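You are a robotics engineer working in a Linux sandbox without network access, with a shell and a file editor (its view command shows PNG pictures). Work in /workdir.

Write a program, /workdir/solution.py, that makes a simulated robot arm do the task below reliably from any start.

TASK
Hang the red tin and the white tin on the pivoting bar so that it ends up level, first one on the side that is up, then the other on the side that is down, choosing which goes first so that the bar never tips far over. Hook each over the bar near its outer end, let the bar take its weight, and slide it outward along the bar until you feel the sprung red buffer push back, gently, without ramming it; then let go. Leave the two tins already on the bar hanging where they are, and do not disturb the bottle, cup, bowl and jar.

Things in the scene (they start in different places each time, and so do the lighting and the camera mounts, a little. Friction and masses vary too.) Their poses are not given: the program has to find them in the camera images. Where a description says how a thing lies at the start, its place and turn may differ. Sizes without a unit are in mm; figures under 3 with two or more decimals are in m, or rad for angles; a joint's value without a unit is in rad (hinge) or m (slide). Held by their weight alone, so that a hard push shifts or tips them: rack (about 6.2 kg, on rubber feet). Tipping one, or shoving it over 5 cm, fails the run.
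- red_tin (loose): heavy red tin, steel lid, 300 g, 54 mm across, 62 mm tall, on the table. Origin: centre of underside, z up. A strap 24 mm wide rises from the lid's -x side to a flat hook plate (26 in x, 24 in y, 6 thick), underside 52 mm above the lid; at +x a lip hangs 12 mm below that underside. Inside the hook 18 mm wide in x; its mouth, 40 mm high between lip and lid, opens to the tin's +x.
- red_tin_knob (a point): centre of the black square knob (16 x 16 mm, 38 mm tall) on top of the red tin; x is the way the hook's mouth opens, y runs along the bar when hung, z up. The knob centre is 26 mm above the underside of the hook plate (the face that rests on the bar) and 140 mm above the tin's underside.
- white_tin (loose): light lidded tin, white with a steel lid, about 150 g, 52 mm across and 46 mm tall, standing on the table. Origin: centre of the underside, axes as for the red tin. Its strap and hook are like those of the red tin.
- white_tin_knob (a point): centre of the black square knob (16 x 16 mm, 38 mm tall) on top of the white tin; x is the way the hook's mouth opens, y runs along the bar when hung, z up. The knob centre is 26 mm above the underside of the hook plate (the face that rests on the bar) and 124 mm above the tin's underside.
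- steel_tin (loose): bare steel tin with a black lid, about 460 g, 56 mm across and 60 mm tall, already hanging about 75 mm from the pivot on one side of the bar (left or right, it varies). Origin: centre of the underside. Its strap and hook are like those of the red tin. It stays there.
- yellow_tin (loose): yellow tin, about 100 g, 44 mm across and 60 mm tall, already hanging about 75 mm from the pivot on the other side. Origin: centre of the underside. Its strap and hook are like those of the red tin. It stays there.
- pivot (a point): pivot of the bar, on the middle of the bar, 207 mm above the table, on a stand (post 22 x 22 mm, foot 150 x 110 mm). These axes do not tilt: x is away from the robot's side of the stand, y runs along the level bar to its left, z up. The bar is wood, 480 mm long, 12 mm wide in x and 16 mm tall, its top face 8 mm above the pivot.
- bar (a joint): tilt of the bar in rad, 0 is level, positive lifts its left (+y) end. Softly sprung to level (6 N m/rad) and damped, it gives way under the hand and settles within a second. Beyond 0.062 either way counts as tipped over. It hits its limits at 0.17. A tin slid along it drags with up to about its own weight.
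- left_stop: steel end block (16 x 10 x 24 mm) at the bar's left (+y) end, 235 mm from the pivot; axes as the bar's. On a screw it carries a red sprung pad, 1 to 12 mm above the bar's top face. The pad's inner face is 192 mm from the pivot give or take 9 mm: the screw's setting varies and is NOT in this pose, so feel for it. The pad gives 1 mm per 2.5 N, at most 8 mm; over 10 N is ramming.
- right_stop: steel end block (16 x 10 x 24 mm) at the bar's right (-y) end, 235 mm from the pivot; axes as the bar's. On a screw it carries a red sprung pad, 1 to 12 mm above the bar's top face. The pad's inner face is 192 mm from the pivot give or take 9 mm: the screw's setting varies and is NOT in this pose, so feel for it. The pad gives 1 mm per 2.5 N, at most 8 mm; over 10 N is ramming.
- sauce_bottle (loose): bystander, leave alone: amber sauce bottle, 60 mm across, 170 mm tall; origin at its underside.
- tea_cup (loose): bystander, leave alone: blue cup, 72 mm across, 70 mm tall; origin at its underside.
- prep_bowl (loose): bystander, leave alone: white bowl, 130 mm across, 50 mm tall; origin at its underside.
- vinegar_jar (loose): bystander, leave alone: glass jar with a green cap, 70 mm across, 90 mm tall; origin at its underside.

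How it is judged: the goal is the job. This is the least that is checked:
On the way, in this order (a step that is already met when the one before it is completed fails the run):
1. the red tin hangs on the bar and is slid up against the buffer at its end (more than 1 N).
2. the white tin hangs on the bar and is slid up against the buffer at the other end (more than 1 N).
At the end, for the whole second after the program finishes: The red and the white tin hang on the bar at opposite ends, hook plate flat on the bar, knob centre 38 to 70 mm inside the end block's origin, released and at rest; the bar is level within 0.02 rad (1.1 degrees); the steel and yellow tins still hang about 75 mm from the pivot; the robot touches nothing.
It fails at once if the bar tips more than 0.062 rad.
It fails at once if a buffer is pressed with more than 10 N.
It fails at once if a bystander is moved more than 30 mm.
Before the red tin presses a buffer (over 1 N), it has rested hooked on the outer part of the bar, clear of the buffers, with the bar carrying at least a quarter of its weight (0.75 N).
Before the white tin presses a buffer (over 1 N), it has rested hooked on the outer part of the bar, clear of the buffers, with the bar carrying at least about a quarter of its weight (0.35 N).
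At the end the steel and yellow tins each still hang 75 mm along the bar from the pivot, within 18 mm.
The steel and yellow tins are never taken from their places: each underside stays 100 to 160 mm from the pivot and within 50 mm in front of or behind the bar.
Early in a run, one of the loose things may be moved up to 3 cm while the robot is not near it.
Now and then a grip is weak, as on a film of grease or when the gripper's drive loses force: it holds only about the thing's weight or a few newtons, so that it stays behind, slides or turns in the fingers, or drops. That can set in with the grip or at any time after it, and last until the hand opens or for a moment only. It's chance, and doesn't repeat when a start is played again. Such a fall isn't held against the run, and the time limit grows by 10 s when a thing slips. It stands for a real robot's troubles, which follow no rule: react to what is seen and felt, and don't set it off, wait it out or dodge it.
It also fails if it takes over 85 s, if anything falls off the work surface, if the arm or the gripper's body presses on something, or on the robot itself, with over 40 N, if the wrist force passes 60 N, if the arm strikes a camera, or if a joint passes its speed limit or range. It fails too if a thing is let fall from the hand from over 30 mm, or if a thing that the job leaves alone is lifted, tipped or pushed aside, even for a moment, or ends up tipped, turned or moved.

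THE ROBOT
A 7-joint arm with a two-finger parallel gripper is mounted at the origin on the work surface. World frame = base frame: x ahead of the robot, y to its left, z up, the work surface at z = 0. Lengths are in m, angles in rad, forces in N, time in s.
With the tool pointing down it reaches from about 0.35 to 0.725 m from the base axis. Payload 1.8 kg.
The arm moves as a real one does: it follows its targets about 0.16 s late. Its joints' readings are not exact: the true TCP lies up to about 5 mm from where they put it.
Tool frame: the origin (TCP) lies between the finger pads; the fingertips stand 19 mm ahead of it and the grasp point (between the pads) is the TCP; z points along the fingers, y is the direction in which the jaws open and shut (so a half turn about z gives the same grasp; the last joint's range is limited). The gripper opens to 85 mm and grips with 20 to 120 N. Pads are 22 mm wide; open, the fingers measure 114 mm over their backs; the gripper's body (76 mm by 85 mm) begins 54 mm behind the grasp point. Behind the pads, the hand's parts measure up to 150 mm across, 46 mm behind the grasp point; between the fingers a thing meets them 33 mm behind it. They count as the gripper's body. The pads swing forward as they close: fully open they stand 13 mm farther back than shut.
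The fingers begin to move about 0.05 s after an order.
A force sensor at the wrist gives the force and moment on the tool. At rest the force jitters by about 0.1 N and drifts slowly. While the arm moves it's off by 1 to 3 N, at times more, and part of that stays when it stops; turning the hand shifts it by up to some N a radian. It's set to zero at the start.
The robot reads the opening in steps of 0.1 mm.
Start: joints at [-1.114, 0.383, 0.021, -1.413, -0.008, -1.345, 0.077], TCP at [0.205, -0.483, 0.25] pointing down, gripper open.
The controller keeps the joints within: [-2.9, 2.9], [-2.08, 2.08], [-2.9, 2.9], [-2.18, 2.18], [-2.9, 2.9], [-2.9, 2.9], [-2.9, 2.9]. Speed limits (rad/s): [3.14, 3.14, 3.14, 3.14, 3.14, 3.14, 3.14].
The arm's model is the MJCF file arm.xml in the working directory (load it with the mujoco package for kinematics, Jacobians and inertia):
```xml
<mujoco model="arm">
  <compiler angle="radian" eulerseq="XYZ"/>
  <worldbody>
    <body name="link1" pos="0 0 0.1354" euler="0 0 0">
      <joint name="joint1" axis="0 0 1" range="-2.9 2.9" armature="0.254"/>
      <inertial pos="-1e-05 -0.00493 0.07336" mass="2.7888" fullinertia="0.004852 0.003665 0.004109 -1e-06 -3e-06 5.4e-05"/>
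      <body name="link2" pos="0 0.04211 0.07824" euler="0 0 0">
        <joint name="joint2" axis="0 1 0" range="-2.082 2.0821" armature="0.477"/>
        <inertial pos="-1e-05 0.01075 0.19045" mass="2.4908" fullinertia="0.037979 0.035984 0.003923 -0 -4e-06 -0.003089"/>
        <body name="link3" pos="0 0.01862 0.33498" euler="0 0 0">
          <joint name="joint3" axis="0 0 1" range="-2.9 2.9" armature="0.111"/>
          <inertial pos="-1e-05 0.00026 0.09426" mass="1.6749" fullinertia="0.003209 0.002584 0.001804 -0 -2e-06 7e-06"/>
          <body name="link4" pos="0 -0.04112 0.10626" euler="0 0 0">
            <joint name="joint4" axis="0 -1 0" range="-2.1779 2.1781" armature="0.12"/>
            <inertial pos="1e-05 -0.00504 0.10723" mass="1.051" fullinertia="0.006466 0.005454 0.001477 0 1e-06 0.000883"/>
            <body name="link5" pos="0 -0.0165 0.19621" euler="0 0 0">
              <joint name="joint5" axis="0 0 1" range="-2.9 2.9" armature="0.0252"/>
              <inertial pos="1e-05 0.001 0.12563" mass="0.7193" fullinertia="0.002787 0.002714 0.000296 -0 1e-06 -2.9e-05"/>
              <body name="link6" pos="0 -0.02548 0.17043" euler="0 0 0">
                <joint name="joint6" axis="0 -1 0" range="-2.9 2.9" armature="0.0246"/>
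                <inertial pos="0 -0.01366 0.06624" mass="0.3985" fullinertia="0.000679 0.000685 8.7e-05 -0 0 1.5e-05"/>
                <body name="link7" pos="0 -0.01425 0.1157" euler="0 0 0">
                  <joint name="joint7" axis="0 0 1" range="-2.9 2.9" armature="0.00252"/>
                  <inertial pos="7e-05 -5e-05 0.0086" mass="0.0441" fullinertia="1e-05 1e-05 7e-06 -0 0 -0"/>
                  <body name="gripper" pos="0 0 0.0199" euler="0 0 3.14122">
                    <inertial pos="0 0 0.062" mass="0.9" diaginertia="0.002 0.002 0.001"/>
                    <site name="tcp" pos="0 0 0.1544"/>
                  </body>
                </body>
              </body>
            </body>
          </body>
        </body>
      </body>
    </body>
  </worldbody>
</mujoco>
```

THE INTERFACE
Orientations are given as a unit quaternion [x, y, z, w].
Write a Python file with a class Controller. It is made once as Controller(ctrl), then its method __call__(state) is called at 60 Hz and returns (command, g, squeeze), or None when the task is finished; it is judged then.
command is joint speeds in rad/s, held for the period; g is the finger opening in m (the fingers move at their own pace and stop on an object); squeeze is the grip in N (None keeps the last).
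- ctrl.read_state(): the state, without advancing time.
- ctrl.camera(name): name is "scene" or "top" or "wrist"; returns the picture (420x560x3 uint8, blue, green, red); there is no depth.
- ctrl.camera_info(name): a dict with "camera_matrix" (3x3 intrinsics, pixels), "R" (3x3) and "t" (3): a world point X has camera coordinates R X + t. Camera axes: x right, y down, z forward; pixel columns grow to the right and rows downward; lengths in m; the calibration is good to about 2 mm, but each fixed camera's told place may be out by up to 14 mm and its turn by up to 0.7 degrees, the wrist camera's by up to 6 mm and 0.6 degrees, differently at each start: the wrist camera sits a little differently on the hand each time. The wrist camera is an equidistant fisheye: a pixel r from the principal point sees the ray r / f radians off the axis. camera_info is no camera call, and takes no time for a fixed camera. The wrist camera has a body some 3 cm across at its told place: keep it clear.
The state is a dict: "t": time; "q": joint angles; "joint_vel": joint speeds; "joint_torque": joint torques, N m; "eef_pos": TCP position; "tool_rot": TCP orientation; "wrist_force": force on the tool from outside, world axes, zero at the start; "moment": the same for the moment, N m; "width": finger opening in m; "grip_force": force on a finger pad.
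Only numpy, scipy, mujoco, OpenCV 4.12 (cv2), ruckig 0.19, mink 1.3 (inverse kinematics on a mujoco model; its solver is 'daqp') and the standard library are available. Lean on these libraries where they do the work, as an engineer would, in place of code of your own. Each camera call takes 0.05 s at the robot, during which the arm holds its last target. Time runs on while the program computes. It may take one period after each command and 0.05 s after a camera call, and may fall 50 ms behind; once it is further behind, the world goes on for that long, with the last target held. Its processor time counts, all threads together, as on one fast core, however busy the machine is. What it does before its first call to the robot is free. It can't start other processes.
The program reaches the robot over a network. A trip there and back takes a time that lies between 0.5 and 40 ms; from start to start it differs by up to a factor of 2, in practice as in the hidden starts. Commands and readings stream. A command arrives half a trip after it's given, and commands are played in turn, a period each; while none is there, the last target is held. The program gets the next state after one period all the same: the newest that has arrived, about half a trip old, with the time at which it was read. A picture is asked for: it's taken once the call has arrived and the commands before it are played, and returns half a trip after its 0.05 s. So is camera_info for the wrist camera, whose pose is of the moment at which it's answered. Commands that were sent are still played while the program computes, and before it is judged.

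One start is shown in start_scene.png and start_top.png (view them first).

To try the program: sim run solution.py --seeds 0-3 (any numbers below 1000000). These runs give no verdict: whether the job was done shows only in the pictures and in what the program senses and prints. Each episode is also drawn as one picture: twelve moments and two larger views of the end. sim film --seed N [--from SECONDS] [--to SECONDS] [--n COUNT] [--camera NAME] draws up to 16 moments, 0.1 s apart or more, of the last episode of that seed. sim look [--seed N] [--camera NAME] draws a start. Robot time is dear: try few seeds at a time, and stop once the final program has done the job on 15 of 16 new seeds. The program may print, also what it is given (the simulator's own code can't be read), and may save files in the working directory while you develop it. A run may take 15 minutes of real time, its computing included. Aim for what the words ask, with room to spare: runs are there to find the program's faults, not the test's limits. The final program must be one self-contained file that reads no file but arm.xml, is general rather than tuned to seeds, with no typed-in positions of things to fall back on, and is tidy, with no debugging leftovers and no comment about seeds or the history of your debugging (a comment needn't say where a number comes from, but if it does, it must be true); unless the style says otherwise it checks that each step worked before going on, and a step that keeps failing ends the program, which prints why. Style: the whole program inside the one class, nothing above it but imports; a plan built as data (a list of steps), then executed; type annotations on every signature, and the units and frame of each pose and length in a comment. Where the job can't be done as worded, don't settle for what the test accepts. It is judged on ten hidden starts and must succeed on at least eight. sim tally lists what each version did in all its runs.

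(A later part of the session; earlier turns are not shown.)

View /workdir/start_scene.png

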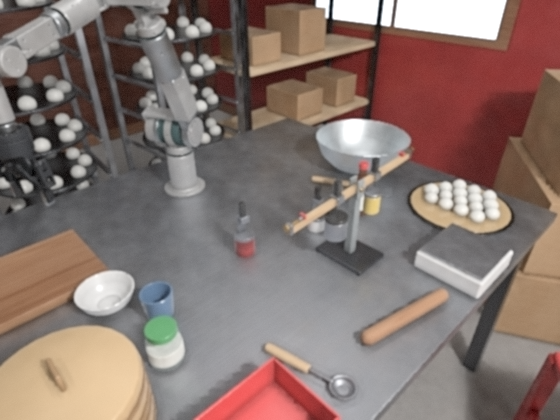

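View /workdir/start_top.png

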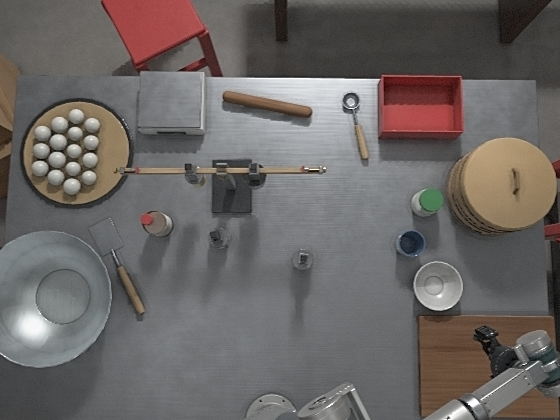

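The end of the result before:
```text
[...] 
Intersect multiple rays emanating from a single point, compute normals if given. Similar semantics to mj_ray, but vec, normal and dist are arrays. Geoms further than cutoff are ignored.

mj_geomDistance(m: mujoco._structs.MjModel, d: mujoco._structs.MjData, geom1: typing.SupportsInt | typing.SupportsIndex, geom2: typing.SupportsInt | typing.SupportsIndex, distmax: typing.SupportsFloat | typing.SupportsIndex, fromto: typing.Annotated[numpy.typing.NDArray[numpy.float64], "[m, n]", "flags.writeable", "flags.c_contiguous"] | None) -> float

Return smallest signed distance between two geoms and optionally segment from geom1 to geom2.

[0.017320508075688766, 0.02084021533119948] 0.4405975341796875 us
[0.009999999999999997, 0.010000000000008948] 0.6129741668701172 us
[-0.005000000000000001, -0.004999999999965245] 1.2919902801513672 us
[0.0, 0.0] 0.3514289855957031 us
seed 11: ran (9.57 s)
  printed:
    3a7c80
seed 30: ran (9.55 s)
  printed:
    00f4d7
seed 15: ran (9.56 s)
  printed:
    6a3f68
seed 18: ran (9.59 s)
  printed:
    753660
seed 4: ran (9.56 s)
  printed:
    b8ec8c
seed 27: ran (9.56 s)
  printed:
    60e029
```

```bash
cd /workdir; cat > dev/a_head.py <<'E'
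import itertools
from dataclasses import dataclass
from typing import Any, Callable, Iterator, Optional, Sequence

import cv2
import mink
import mujoco
import numpy as np
from ruckig import InputParameter, Ruckig, Trajectory
from scipy.interpolate import CubicSpline
from scipy.ndimage import gaussian_filter1d
from scipy.spatial.transform import Rotation


class Controller:
    """Hangs the red tin, then the white tin, on the pivoting bar and slides each up to its buffer.

    Lengths are in m, angles in rad, forces in N, times in s. A pose is a 4x4 matrix, in the world
    frame unless its comment says otherwise. Frames: "tool" has its origin at the TCP; "hook" has a
    tin's axes and its origin under the middle of the hook plate; "bar" has its origin at the pivot
    and tilts with the bar.
    """

    DT = 1 / 60
    TINS = {"red": (0.027, 0.062), "white": (0.026, 0.046)}  # body radius, body height
    BYSTANDERS = {"bottle": (0.016, 0.170), "cup": (0.036, 0.070),
                  "jar": (0.035, 0.090), "bowl": (0.065, 0.050)}  # radius and height of the top rim
    HOOK_RISE = 0.052  # lid to hook plate
    PIVOT_HEIGHT = 0.207  # world z
    BAR_TOP = 0.008  # bar z of the top face
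    PAD_FACE = 0.192  # bar |y| of a buffer's inner face at the middle of its range
    OPEN = 0.0854  # finger opening, fully open
    CELL = 0.002  # cell size of the plan views
    GRID_X = np.arange(0.28, 0.76, CELL)  # world x and y covered by the plan views
    GRID_Y = np.arange(-0.52, 0.54, CELL)

    @dataclass
    class View:
        """One wrist picture."""
        hand: np.ndarray  # tool pose when it was taken
        width: float  # finger opening when it was taken
        image: np.ndarray  # logarithm of blue, green and red
        edges: np.ndarray  # edge strength (0 to 1) times cos and sin of twice the edge normal's angle

E
cat > dev/b_vis.py <<'E'
    # ------------------------------------------------------------------ geometry

    @staticmethod
    def pose(xyz: Sequence[float] = (0, 0, 0), yaw: float = 0.0, pitch: float = 0.0, roll: float = 0.0) -> np.ndarray:
        """The pose at xyz, turned about z, then about the new y, then about the new x."""
        result = np.eye(4)
        result[:3, :3] = Rotation.from_euler("ZYX", [yaw, pitch, roll]).as_matrix()
        result[:3, 3] = xyz
        return result

    @staticmethod
    def shifted(pose: np.ndarray, offset: Sequence[float]) -> np.ndarray:
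        """The pose moved by an offset in world axes."""
        result = pose.copy()
        result[:3, 3] += offset
        return result

    @staticmethod
    def heading(pose: np.ndarray) -> float:
        """World yaw of the pose's x axis."""
        return float(np.arctan2(pose[1, 0], pose[0, 0]))

    def build_scene(self) -> mujoco.MjModel:
        """Shapes of the hand and of the things, each in its own frame, for sight lines and clearances.

        Geom group 0 is exact, and its edges are matched to pictures; group 1 is rough, and only hides
        things; group 2 only takes up room.
        """
        def box(centre: Sequence[float], half: Sequence[float], group: int = 0, name: str = "") -> str:
            return '<geom type="box" pos="%g %g %g" size="%g %g %g" group="%d" name="%s"/>' % (
                *centre, *half, group, name)

        def can(centre: Sequence[float], radius: float, height: float, group: int = 0) -> str:
            return '<geom type="cylinder" pos="%g %g %g" size="%g %g" group="%d"/>' % (
                *centre, radius, height / 2, group)

        def tin(y: float, z: float, radius: float, height: float, group: int) -> str:
            return (box((0, y, z + 0.026), (0.008, 0.008, 0.019), group)
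                    + box((0, y, z + 0.003), (0.013, 0.012, 0.003), group)
                    + box((0.011, y, z - 0.006), (0.002, 0.012, 0.006), group)
                    + box((-0.011, y, z - self.HOOK_RISE / 2), (0.002, 0.012, self.HOOK_RISE / 2), group)
                    + can((0, y, z - self.HOOK_RISE - height / 2), radius, height, group))

        bodies = {name: tin(0, 0, *size, 0) for name, size in self.TINS.items()}
        bodies.update({name: can((0, 0, height / 2), radius, height, 2)
                       for name, (radius, height) in self.BYSTANDERS.items()})
        bodies["bottle"] += can((0, 0, 0.07), 0.030, 0.14, 2)
        bodies["stand"] = (box((0, 0, 0.006), (0.075, 0.055, 0.006), 1) + box((0, 0, 0.1), (0.011, 0.011, 0.09), 1)
                           + box((0, 0, 0.205), (0.016, 0.012, 0.025), 1))
        bodies["bar"] = box((0, 0, 0), (0.006, 0.24, 0.008))
        bodies["hand"] = (box((0, 0, -0.043), (0.0195, 0.045, 0.017), 1) + box((0, 0, -0.066), (0.014, 0.073, 0.029), 1)
                          + box((0, 0, -0.107), (0.038, 0.0425, 0.053), 1) + can((0, 0, -0.245), 0.045, 0.17, 2)
                          + box((0.065, 0.005, -0.133), (0.035, 0.042, 0.027), 2))
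        for side in (-1, 1):
            bodies["bar"] += (box((0, side * 0.235, 0.008), (0.008, 0.005, 0.012))
                              + box((0, side * 0.225, 0.014), (0.005, 0.032, 0.005), 2)
                              + tin(side * 0.075, self.BAR_TOP, 0.028, 0.060, 1))
            bodies[f"buffer{side}"] = box((0, side * 0.003, 0.0145), (0.008, 0.003, 0.0055))
            bodies["hand"] += (box((0, 0, 0), (0.011, 0.00375, 0.01875), 0, f"pad{side}")
                               + box((0, 0, 0), (0.008, 0.0035, 0.022), 1, f"finger{side}"))
        return mujoco.MjModel.from_xml_string("<mujoco><worldbody>%s</worldbody></mujoco>" % "".join(
            f'<body name="{name}" mocap="true" pos="0 0 -2">{geoms}</body>' for name, geoms in bodies.items()))

    def place(self, name: str, pose: np.ndarray) -> None:
        """Puts a body of the scene model at a pose."""
        index = self.scene.body(name).mocapid[0]
        self.layout.mocap_pos[index] = pose[:3, 3]
        mujoco.mju_mat2Quat(self.layout.mocap_quat[index], pose[:3, :3].ravel())
        mujoco.mj_kinematics(self.scene, self.layout)

    def set_fingers(self, width: float) -> None:
        """Sets the model's finger opening. The pads swing back along tool z as they open."""
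        back = 0.013 * (width / self.OPEN) ** 2.5
        for side in (-1, 1):
            self.scene.geom(f"pad{side}").pos = (0, side * (width / 2 + 0.00375), -back)
            self.scene.geom(f"finger{side}").pos = (0, side * (width / 2 + 0.011), -back - 0.012)

    def restore_scene(self) -> None:
        """Puts every thing of the scene model where it is believed to be."""
        for name, pose in self.where.items():
            self.place(name, pose)

    def outline(self, name: str, spacing: float) -> tuple[np.ndarray, np.ndarray]:
        """Points along a body's exact edges and the edges' directions, in the body's frame."""
        points, directions = [], []
        for geom in map(self.scene.geom, self.geoms[name]):
            if geom.group[0] != 0:
                continue
            if geom.type[0] == mujoco.mjtGeom.mjGEOM_CYLINDER:
                angle = np.linspace(0, 2 * np.pi, int(2 * np.pi * geom.size[0] / spacing), endpoint=False)
                for z in (-geom.size[1], geom.size[1]):
                    points.append(geom.pos + np.c_[geom.size[0] * np.cos(angle), geom.size[0] * np.sin(angle),
                                                   np.full_like(angle, z)])
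                    directions.append(np.c_[-np.sin(angle), np.cos(angle), 0 * angle])
                continue
            for axis, a, b in itertools.product(range(3), (-1, 1), (-1, 1)):
                count = int(2 * geom.size[axis] / spacing)
                along = (np.arange(count) + 0.5) * 2 / max(count, 1) - 1
                unit = np.roll(np.c_[along, np.full(count, a), np.full(count, b)], axis, axis=1)
                points.append(geom.pos + unit * geom.size)
                directions.append(np.tile(np.eye(3)[axis], (count, 1)))
        return np.vstack(points), np.vstack(directions)

    # ------------------------------------------------------------------ vision

    @staticmethod
    def edge_field(image: np.ndarray) -> np.ndarray:
        """Strength and direction of the edges of a log-colour picture (see View.edges)."""
        mix = np.array([[1 / 3, 1 / 3, 1 / 3], [-0.7, 0, 0.7], [0, -0.7, 0.7]], np.float32)
        smooth = cv2.GaussianBlur(cv2.transform(image, mix), (0, 0), 0.7)
        gx, gy = (cv2.Sobel(smooth, -1, *order, scale=1 / 8) for order in ((1, 0), (0, 1)))
        xx, yy, xy = (cv2.transform(product, np.ones((1, 3), np.float32)) for product in (gx * gx, gy * gy, gx * gy))
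        size = np.sqrt(xx + yy) + 1e-6
        scale = 1 / (size * (size + 0.04))
        return cv2.merge([(xx - yy) * scale, 2 * xy * scale])

    def make_view(self, picture: np.ndarray, hand: np.ndarray, width: float) -> View:
        """A view from a wrist picture taken at the given tool pose and finger opening."""
        image = np.log(picture.astype(np.float32) + 25)
        return self.View(hand, width, image, self.edge_field(image))

    def project(self, view: View, points: np.ndarray) -> np.ndarray:
        """Pixels of world points in the wrist fisheye."""
        camera = (view.hand @ self.mount).astype(points.dtype)
        rays = (points - camera[:3, 3]) @ camera[:3, :3]
        radius = np.sqrt(rays[..., 0] ** 2 + rays[..., 1] ** 2) + 1e-9
        scale = self.lens[0, 0] * np.arctan2(radius, rays[..., 2]) / radius
        return (rays[..., :2] * scale[..., None] + self.lens[:2, 2]).astype(points.dtype)

    def visible(self, view: View, points: np.ndarray) -> np.ndarray:
        """Which world points lie in the picture with nothing of the scene model in front of them."""
        self.set_fingers(view.width)
        self.place("hand", view.hand)
        eye = (view.hand @ self.mount)[:3, 3].copy()
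        reach = np.linalg.norm(points - eye, axis=1)
        hit, distance = np.zeros(len(points), np.int32), np.zeros(len(points))
        mujoco.mj_multiRay(self.scene, self.layout, eye, ((points - eye) / reach[:, None]).ravel(),
                           np.array([1, 1, 0, 0, 0, 0], np.uint8), True, -1, hit, distance, None, len(points), 3.0)
        pixels = self.project(view, points)
        inside = np.all((pixels > 3) & (pixels < np.array(view.image.shape[1::-1]) - 4), axis=1)
        return inside & ((hit < 0) | (distance > reach - 0.001))

    def fit(self, name: str, views: Sequence[View], pose: np.ndarray, spread: Sequence[float],
            spacing: float = 0.003, rounds: int = 3) -> tuple[np.ndarray, float]:
        """Moves a body from a first guess until its edges lie on those in the pictures.

        spread is how far off the guess may be along and about the body's own x, y and z; 0 holds that
        axis. Returns the pose and the mean edge strength under the visible edges.
        """
        points, directions = self.outline(name, spacing)
        sigma = np.array(spread, float)
        steps = np.arange(-40, 41, dtype=np.float32) / 2  # pixels across an edge
        score = 0.0
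        for _ in range(rounds):
            self.place(name, pose)
            world = points @ pose[:3, :3].T + pose[:3, 3]
            profiles, slopes = [], []
            for view in views:
                seen = self.visible(view, world)
                if not seen.any():
                    continue
                pixels = self.project(view, world[seen])
                jacobian = (self.project(view, world[seen, None] + 1e-5 * pose[:3, :3].T) - pixels[:, None]) / 1e-5
                tangent = np.einsum("pi,pij->pj", directions[seen], jacobian)
                length = np.linalg.norm(tangent, axis=1, keepdims=True)
                normal = tangent[:, ::-1] * (1, -1) / length
                slope = np.einsum("pij,pj->pi", jacobian, normal)
                line = (pixels[:, None] + steps[:, None] * normal[:, None]).astype(np.float32)
                field = cv2.remap(view.edges, line, None, cv2.INTER_LINEAR)
                doubled = np.c_[normal[:, 0] ** 2 - normal[:, 1] ** 2, 2 * normal[:, 0] * normal[:, 1]]
                foreshortening = length / np.linalg.norm(jacobian, axis=1).mean(axis=1, keepdims=True)
                profiles.append(np.einsum("psj,pj->ps", field, doubled * foreshortening))
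                slopes.append(np.c_[slope, np.cross(points[seen], slope)])
            if not profiles:
                return pose, 0.0
            profile, slope = np.vstack(profiles).astype(np.float32), 2 * np.vstack(slopes).astype(np.float32)
            row_centres = np.arange(len(profile)) * len(steps) + len(steps) // 2
            best = np.zeros(6)
            for _ in range(3):
                blur = np.clip(0.2 * np.median(np.linalg.norm(slope * sigma, axis=1)), 0.7, 3.0)
                table = gaussian_filter1d(profile, blur, axis=1).ravel()
                trials = best + sigma * self.scatter
                offsets = np.rint(trials.astype(np.float32) @ slope.T).clip(-40, 40).astype(np.int32)
                scores = table[row_centres + offsets].mean(axis=1)
                ranked = np.argsort(-scores)
                best, score = np.average(trials[ranked[:4]], axis=0, weights=(4, 2, 1, 1)), float(scores[ranked[0]])
                sigma *= 0.68
            pose = pose @ self.pose(best[:3], best[5], best[4], best[3])
        self.place(name, pose)
        return pose, score

    def calibrate(self, views: Sequence[View]) -> None:
        """Corrects the camera's place on the hand from where the finger pads appear."""
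        together = self.View(np.eye(4), views[0].width, views[0].image, np.mean([v.edges for v in views], axis=0))
        for spread in (0.003, 0.0006):
            self.set_fingers(together.width)
            pads, _ = self.fit("hand", [together], np.eye(4), [spread] * 3 + [0] * 3, 0.001, 2)
            self.mount[:3, 3] -= pads[:3, 3]

    def plan_views(self, views: Sequence[View], height: float) -> tuple[list[np.ndarray], np.ndarray]:
        """The pictures redrawn on the level plane at a world height, and each one's weight in each cell."""
        x, y = np.meshgrid(self.GRID_X[::4], self.GRID_Y[::4], indexing="ij")
        rows, columns = np.indices((len(self.GRID_X), len(self.GRID_Y)), dtype=np.float32) / 4
        images, weights = [], []
        for view in views:
            coarse = self.project(view, np.dstack([x, y, np.full_like(x, height)]).astype(np.float32))
            pixels = cv2.remap(coarse, columns, rows, cv2.INTER_LINEAR, borderMode=cv2.BORDER_REPLICATE)
            images.append(cv2.remap(view.image, pixels, None, cv2.INTER_LINEAR, borderMode=cv2.BORDER_REPLICATE))
            weights.append(cv2.inRange(pixels, (0, 0), view.image.shape[1::-1]) / np.float32(255))
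        return images, np.array(weights) / np.maximum(np.sum(weights, axis=0), 2.5)

    def spot_map(self, views: Sequence[View], height: float, tint: Sequence[float], size: float) -> np.ndarray:
        """Plan view of where a patch of some size and height stands out in a mix of log blue, green and red."""
        images, weights = self.plan_views(views, height)
        inner, outer = (int(round(k * size / self.CELL)) // 2 * 2 + 1 for k in (0.8, 2.4))
        maps = []
        for image in images:
            level = cv2.transform(image, np.array([tint], np.float32))
            contrast = cv2.blur(level, (inner, inner)) - cv2.blur(level, (outer, outer))
            maps.append(cv2.dilate(np.tanh(5 * contrast), np.ones((3, 3))))
        return np.sum(weights * maps, axis=0)

    def ring_map(self, views: Sequence[View], radius: float, height: float) -> np.ndarray:
        """Plan view of where a level circle of some radius and height shows as an edge."""
        images, weights = self.plan_views(views, height)
        span = np.arange(-int(radius / self.CELL) - 3, int(radius / self.CELL) + 4)
        offset = span[None] + 1j * span[:, None]
        ring = np.exp(-(abs(offset) - radius / self.CELL) ** 2 / 1.5)
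        kernel = ring / ring.sum() * np.exp(2j * np.angle(offset))
        maps = []
        for image in images:
            field = self.edge_field(image)
            match = cv2.filter2D(field[..., 0], -1, kernel.real) + cv2.filter2D(field[..., 1], -1, kernel.imag)
            maps.append(cv2.dilate(match, np.ones((3, 3))))
        return np.sum(weights * maps, axis=0)

    def peaks(self, scores: np.ndarray, count: int) -> list[tuple[float, float]]:
        """World x, y of the highest separate peaks of a plan view."""
        rows, columns = np.nonzero(scores == cv2.dilate(scores, np.ones((17, 17))))
        order = np.argsort(-scores[rows, columns])[:count]
        return list(zip(self.GRID_X[rows[order]], self.GRID_Y[columns[order]]))

    def find_rack(self, views: Sequence[View]) -> float:
        """Finds the stand, the bar and both buffers. Returns how well the bar matches."""
        wood = self.spot_map(views, self.PIVOT_HEIGHT, (-1, 0, 1), 0.018)
        foot = cv2.blur(self.spot_map(views, 0.012, (0, -0.5, 0), 0.11), (5, 5))
        guesses = []
        for yaw in np.linspace(-0.4, 0.4, 27):
            line = cv2.line(np.zeros((81, 193), np.float32), (0, 40 + round(96 * np.tan(yaw))),
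                            (192, 40 - round(96 * np.tan(yaw))), 1.0)
            scores = cv2.filter2D(wood, -1, line / line.sum(), borderType=cv2.BORDER_CONSTANT) + foot
            row, column = np.unravel_index(scores.argmax(), scores.shape)
            guesses.append((scores.max(), (self.GRID_X[row], self.GRID_Y[column], self.PIVOT_HEIGHT), yaw))
        _, pivot, yaw = max(guesses)
        self.place("stand", self.pose((*pivot[:2], 0), yaw))
        bar, score = max((self.fit("bar", views, self.pose(pivot, yaw, roll=tilt),
                                   (0.004, 0.005, 0.004, 0.015, 0, 0.015), 0.005) for tilt in (-0.04, 0.04)),
                         key=lambda result: result[1])
        self.where["bar"] = bar
        self.where["stand"] = self.pose((*bar[:2, 3], 0), self.heading(bar))
        for side in (-1, 1):
            self.where[f"buffer{side}"] = self.find_buffer(views, side)
        self.restore_scene()
        return score

    def find_buffer(self, views: Sequence[View], side: int) -> np.ndarray:
        """Pose of a buffer: the bar's frame moved along to the pad's inner face."""
        bar = self.where["bar"]
        faces = side * (self.PAD_FACE + np.linspace(-0.02, 0.02, 41))  # bar y
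        points = np.c_[0 * faces, faces + side * 0.003, 0 * faces + 0.019] @ bar[:3, :3].T + bar[:3, 3]
        redness = np.zeros(len(faces))
        for view in views:
            pixels = self.project(view, points[None].astype(np.float32))
            redness += cv2.remap(view.image, pixels, None, cv2.INTER_LINEAR)[0] @ (0.5, -1.5, 1)
        return bar @ self.pose((0, faces[gaussian_filter1d(redness, 2).argmax()], 0))

    def find_bystanders(self, views: Sequence[View]) -> None:
        """Finds the bottle, cup, jar and bowl by the colour and the rim of their tops."""
        tints = {"bottle": (0, -1, 1), "cup": (1, 0, -1), "jar": (-0.5, 1, -0.5), "bowl": (0, 0.4, 0)}
        for name, (radius, height) in self.BYSTANDERS.items():
            scores = self.ring_map(views, radius, height) + self.spot_map(views, height, tints[name], 2 * radius)
            self.where[name] = self.pose((*self.peaks(scores, 1)[0], 0))
        self.restore_scene()

    def fit_standing(self, name: str, views: Sequence[View], xy: Sequence[float]) -> tuple[np.ndarray, float]:
        """Hook pose of a tin that stands near a world x, y with any turn, and how well it matches."""
        start = (*xy, self.TINS[name][1] + self.HOOK_RISE)
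        pose, _ = max((self.fit(name, views, self.pose(start, yaw), (0.002, 0.002, 0.002, 0, 0, 0.2), 0.005, 2)
                       for yaw in (-0.52, 0, 0.52)), key=lambda result: result[1])
        return max((self.fit(name, views, pose @ self.pose(yaw=quarter * np.pi / 2),
                             (0.0005, 0.0005, 0.001, 0, 0, 0.08), rounds=1) for quarter in range(4)),
                   key=lambda result: result[1])

    def find_tin(self, name: str, views: Sequence[View]) -> tuple[np.ndarray, float]:
        """Looks over the table for a standing tin, by its lid's rim, its dark knob and its colour."""
        radius, height = self.TINS[name]
        scores = (2 * self.ring_map(views, radius, height)
                  + self.spot_map(views, height + self.HOOK_RISE + 0.035, (0, -1, 0), 0.018)
                  + self.spot_map(views, 0.02, (0, -1, 1) if name == "red" else (0, 1, -1), 0.05))
        self.dbg = scores
        xy = self.peaks(scores, 1)[0]
        return self.fit_standing(name, views, xy)

E
cat > dev/tv.py <<'E'
import pickle,sys,time,numpy as np,cv2
np.set_printoptions(precision=4,suppress=True,linewidth=200)
src=open('dev/a_head.py').read()+open('dev/b_vis.py').read(); exec(src)
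def mk(P):
    c=object.__new__(Controller); c.scene=c.build_scene(); c.layout=mujoco.MjData(c.scene)
    c.geoms={c.scene.body(i).name:np.flatnonzero(c.scene.geom_bodyid==i) for i in range(1,c.scene.nbody)}
    c.where={}; c.scatter=np.vstack([np.zeros(6),np.random.default_rng(0).normal(size=(160,6))])
    def H(st):
        T=np.eye(4);T[:3,:3]=Rotation.from_quat(st['tool_rot']).as_matrix();T[:3,3]=st['eef_pos'];return T
    W=[p for p in P if p[0]=='wrist']; i=W[0][2];C=np.eye(4);C[:3,:3]=i['R'];C[:3,3]=i['t']
    c.mount=np.linalg.inv(C@H(W[0][3])); c.lens=i['camera_matrix']
    return c,[c.make_view(p[1],H(p[3]),p[3]['width']) for p in W]
def draw(c,v,names,ctr=None,r=60,f=3):
    im=(np.exp(v.image)-25).clip(0,255).astype('u1'); im=cv2.resize(im,None,fx=f,fy=f,interpolation=cv2.INTER_CUBIC)
    for n,T in names:
        c.set_fingers(v.width);c.place(n,T);p,_=c.outline(n,.003);w=p@T[:3,:3].T+T[:3,3];w=w[c.visible(v,w)]
        for x,y in (c.project(v,w)+.5)*f-.5: cv2.circle(im,(round(x),round(y)),1 if f>3 else 0,(0,255,0),-1)
    if ctr is None: return im
    return cv2.getRectSubPix(im,(2*r*f,2*r*f),tuple(map(float,c.project(v,ctr[None])[0]*f)))
if __name__=='__main__':
  rows=[];rr=[]
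  for s in sys.argv[1:]:
    t=time.process_time();c,V=mk(pickle.load(open(f'data/s{s}.pkl','rb')));m0=c.mount.copy();ts=[t]
    ts.append(time.process_time());c.calibrate(V);ts.append(time.process_time());sc=c.find_rack(V);ts.append(time.process_time());c.find_bystanders(V);ts.append(time.process_time())
    b=c.where['bar'];print(s,'mount',(c.mount-m0)[:3,3]*1e3,'bar',b[:3,3],Rotation.from_matrix(b[:3,:3]).as_euler('ZYX'),round(sc,3),[round((np.linalg.inv(b)@c.where[f'buffer{k}'])[1,3],4) for k in(-1,1)]);print('  ',[(n,c.where[n][:2,3].round(2)) for n in c.BYSTANDERS])
    for n in c.TINS:
        T,sc=c.find_tin(n,V);c.where[n]=T;print('  ',n,T[:3,3],round(c.heading(T),2),round(sc,3),[round(float(c.dbg[round((x-.28)/.002),round((y+.52)/.002)]),2) for x,y in c.peaks(c.dbg,3)])
        rows.append(np.hstack([draw(c,v,[(n,T)],T[:3,3]-[0,0,.02],45,4) for v in (V*2)[:5]]))
    ts.append(time.process_time());print('   times',np.diff(ts))
    rr.append(np.hstack([draw(c,v,[(n,c.where[n]) for n in('bar','buffer1','buffer-1')]+[('hand',v.hand)],f=2) for v in (V[1],V[-1])]))
  cv2.imwrite('m0.png',np.vstack(rows[:6]));cv2.imwrite('m1.png',np.vstack(rr[:2]))
E
OMP_NUM_THREADS=1 python dev/tv.py 11 4 30 15 18 27 21 39 41
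```

View /workdir/m0.png

View /workdir/m1.png

```text
11 mount [ 5.8202 -1.1716 -0.3763] bar [ 0.5015 -0.0881  0.2091] [-0.1273 -0.0002 -0.0419] 0.366 [np.float64(-0.183), np.float64(0.206)]
   [('bottle', array([0.48, 0.31])), ('cup', array([ 0.65, -0.4 ])), ('jar', array([ 0.64, -0.38])), ('bowl', array([ 0.37, -0.44]))]
   red [0.5594 0.0921 0.1138] 0.12 0.234 [1.47, 1.41, 1.26]
   white [0.6271 0.4882 0.0947] 0.8 0.092 [1.26, 1.2, 1.2]
   times [0.0544 0.0153 0.2972 0.6029 0.8436]
4 mount [ 0.5222  0.6182 -3.5871] bar [0.5875 0.1171 0.2075] [-0.1075 -0.0006  0.0429] 0.428 [np.float64(-0.196), np.float64(0.192)]
   [('bottle', array([0.53, 0.37])), ('cup', array([ 0.54, -0.31])), ('jar', array([ 0.61, -0.39])), ('bowl', array([ 0.39, -0.43]))]
   red [0.5885 0.4546 0.111 ] 0.24 0.061 [1.44, 1.3, 1.29]
   white [0.6345 0.4965 0.1038] -0.14 0.11 [1.37, 1.27, 1.25]
   times [0.0651 0.0179 0.4184 0.711  0.8137]
30 mount [ 4.207   0.6454 -0.3287] bar [ 0.5618 -0.0114  0.2085] [ 0.0409 -0.0008 -0.0238] 0.392 [np.float64(-0.196), np.float64(0.185)]
   [('bottle', array([0.5 , 0.35])), ('cup', array([ 0.51, -0.32])), ('jar', array([ 0.61, -0.37])), ('bowl', array([ 0.4 , -0.42]))]
   red [ 0.5936 -0.15    0.1134] 0.39 0.25 [1.44, 1.28, 1.21]
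   white [0.6289 0.5097 0.095 ] 0.08 0.122 [1.32, 1.23, 1.17]
   times [0.0526 0.0176 0.4021 0.7243 0.8439]
15 mount [4.5351 5.0097 5.354 ] bar [0.541  0.0904 0.208 ] [-0.121   0.0001 -0.0402] 0.344 [np.float64(-0.201), np.float64(0.179)]
   [('bottle', array([0.51, 0.37])), ('cup', array([ 0.56, -0.32])), ('jar', array([ 0.65, -0.37])), ('bowl', array([ 0.39, -0.41]))]
   red [ 0.4448 -0.0812  0.1106] -0.18 0.247 [1.57, 1.45, 1.17]
   white [ 0.4481 -0.1449  0.0947] -0.16 0.208 [1.3, 1.29, 1.28]
   times [0.0548 0.0182 0.4151 0.7395 0.9001]
18 mount [ 5.7265 -4.2757  4.3589] bar [ 0.6679 -0.0164  0.209 ] [-0.1115 -0.0008 -0.0384] 0.389 [np.float64(-0.212), np.float64(0.178)]
   [('bottle', array([0.59, 0.32])), ('cup', array([ 0.5 , -0.35])), ('jar', array([ 0.66, -0.4 ])), ('bowl', array([ 0.37, -0.39]))]
   red [0.5375 0.0851 0.1136] -0.07 0.209 [1.5, 1.3, 1.28]
   white [0.6304 0.5    0.0994] 0.95 0.091 [1.38, 1.34, 1.27]
   times [0.0533 0.018  0.4235 0.747  0.8642]
27 mount [ 1.3598 -2.9404 -1.1635] bar [ 0.5649 -0.1099  0.2102] [-0.0406  0.0004  0.0404] 0.381 [np.float64(-0.175), np.float64(0.191)]
   [('bottle', array([0.53, 0.34])), ('cup', array([ 0.5 , -0.36])), ('jar', array([ 0.65, -0.39])), ('bowl', array([ 0.38, -0.41]))]
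   red [0.6301 0.4833 0.1144] 3.09 0.089 [1.47, 1.42, 1.29]
   white [0.6379 0.4949 0.1042] -2.14 0.114 [1.38, 1.33, 1.18]
   times [0.0559 0.0179 0.4134 0.7456 0.75  ]
21 mount [-0.62    0.4135  2.4426] bar [0.5881 0.0463 0.2078] [-0.1    -0.0003 -0.0303] 0.476 [np.float64(-0.192), np.float64(0.19)]
   [('bottle', array([0.52, 0.35])), ('cup', array([ 0.5 , -0.34])), ('jar', array([ 0.6, -0.4])), ('bowl', array([ 0.35, -0.39]))]
   red [ 0.4723 -0.0768  0.1134] -1.77 0.245 [1.6, 1.26, 1.25]
   white [ 0.5089 -0.3609  0.1   ] -1.13 0.107 [1.53, 1.34, 1.34]
   times [0.0307 0.0155 0.335  0.4363 0.6024]
39 mount [-1.0346 -1.9254  1.5346] bar [0.5857 0.1226 0.2025] [-0.046  -0.0006 -0.0401] 0.463 [np.float64(-0.201), np.float64(0.2)]
   [('bottle', array([0.45, 0.32])), ('cup', array([ 0.56, -0.32])), ('jar', array([ 0.65, -0.34])), ('bowl', array([ 0.38, -0.42]))]
   red [ 0.7481 -0.3996  0.1108] -0.3 0.047 [1.59, 1.42, 1.33]
   white [ 0.6712 -0.3789  0.1017] -0.36 0.054 [1.38, 1.34, 1.2]
   times [0.0315 0.0159 0.3392 0.4314 0.5831]
41 mount [-2.091   0.7266  5.4188] bar [0.5911 0.1311 0.2051] [ 0.1104 -0.0004 -0.0269] 0.465 [np.float64(-0.199), np.float64(0.2)]
   [('bottle', array([0.51, 0.38])), ('cup', array([ 0.49, -0.31])), ('jar', array([ 0.63, -0.38])), ('bowl', array([ 0.38, -0.38]))]
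   red [ 0.7496 -0.404   0.1097] 0.03 0.079 [1.44, 1.44, 1.41]
   white [ 0.6621 -0.4112  0.1017] 2.17 0.097 [1.39, 1.35, 1.23]
   times [0.0305 0.0169 0.3116 0.3938 0.5745]
```

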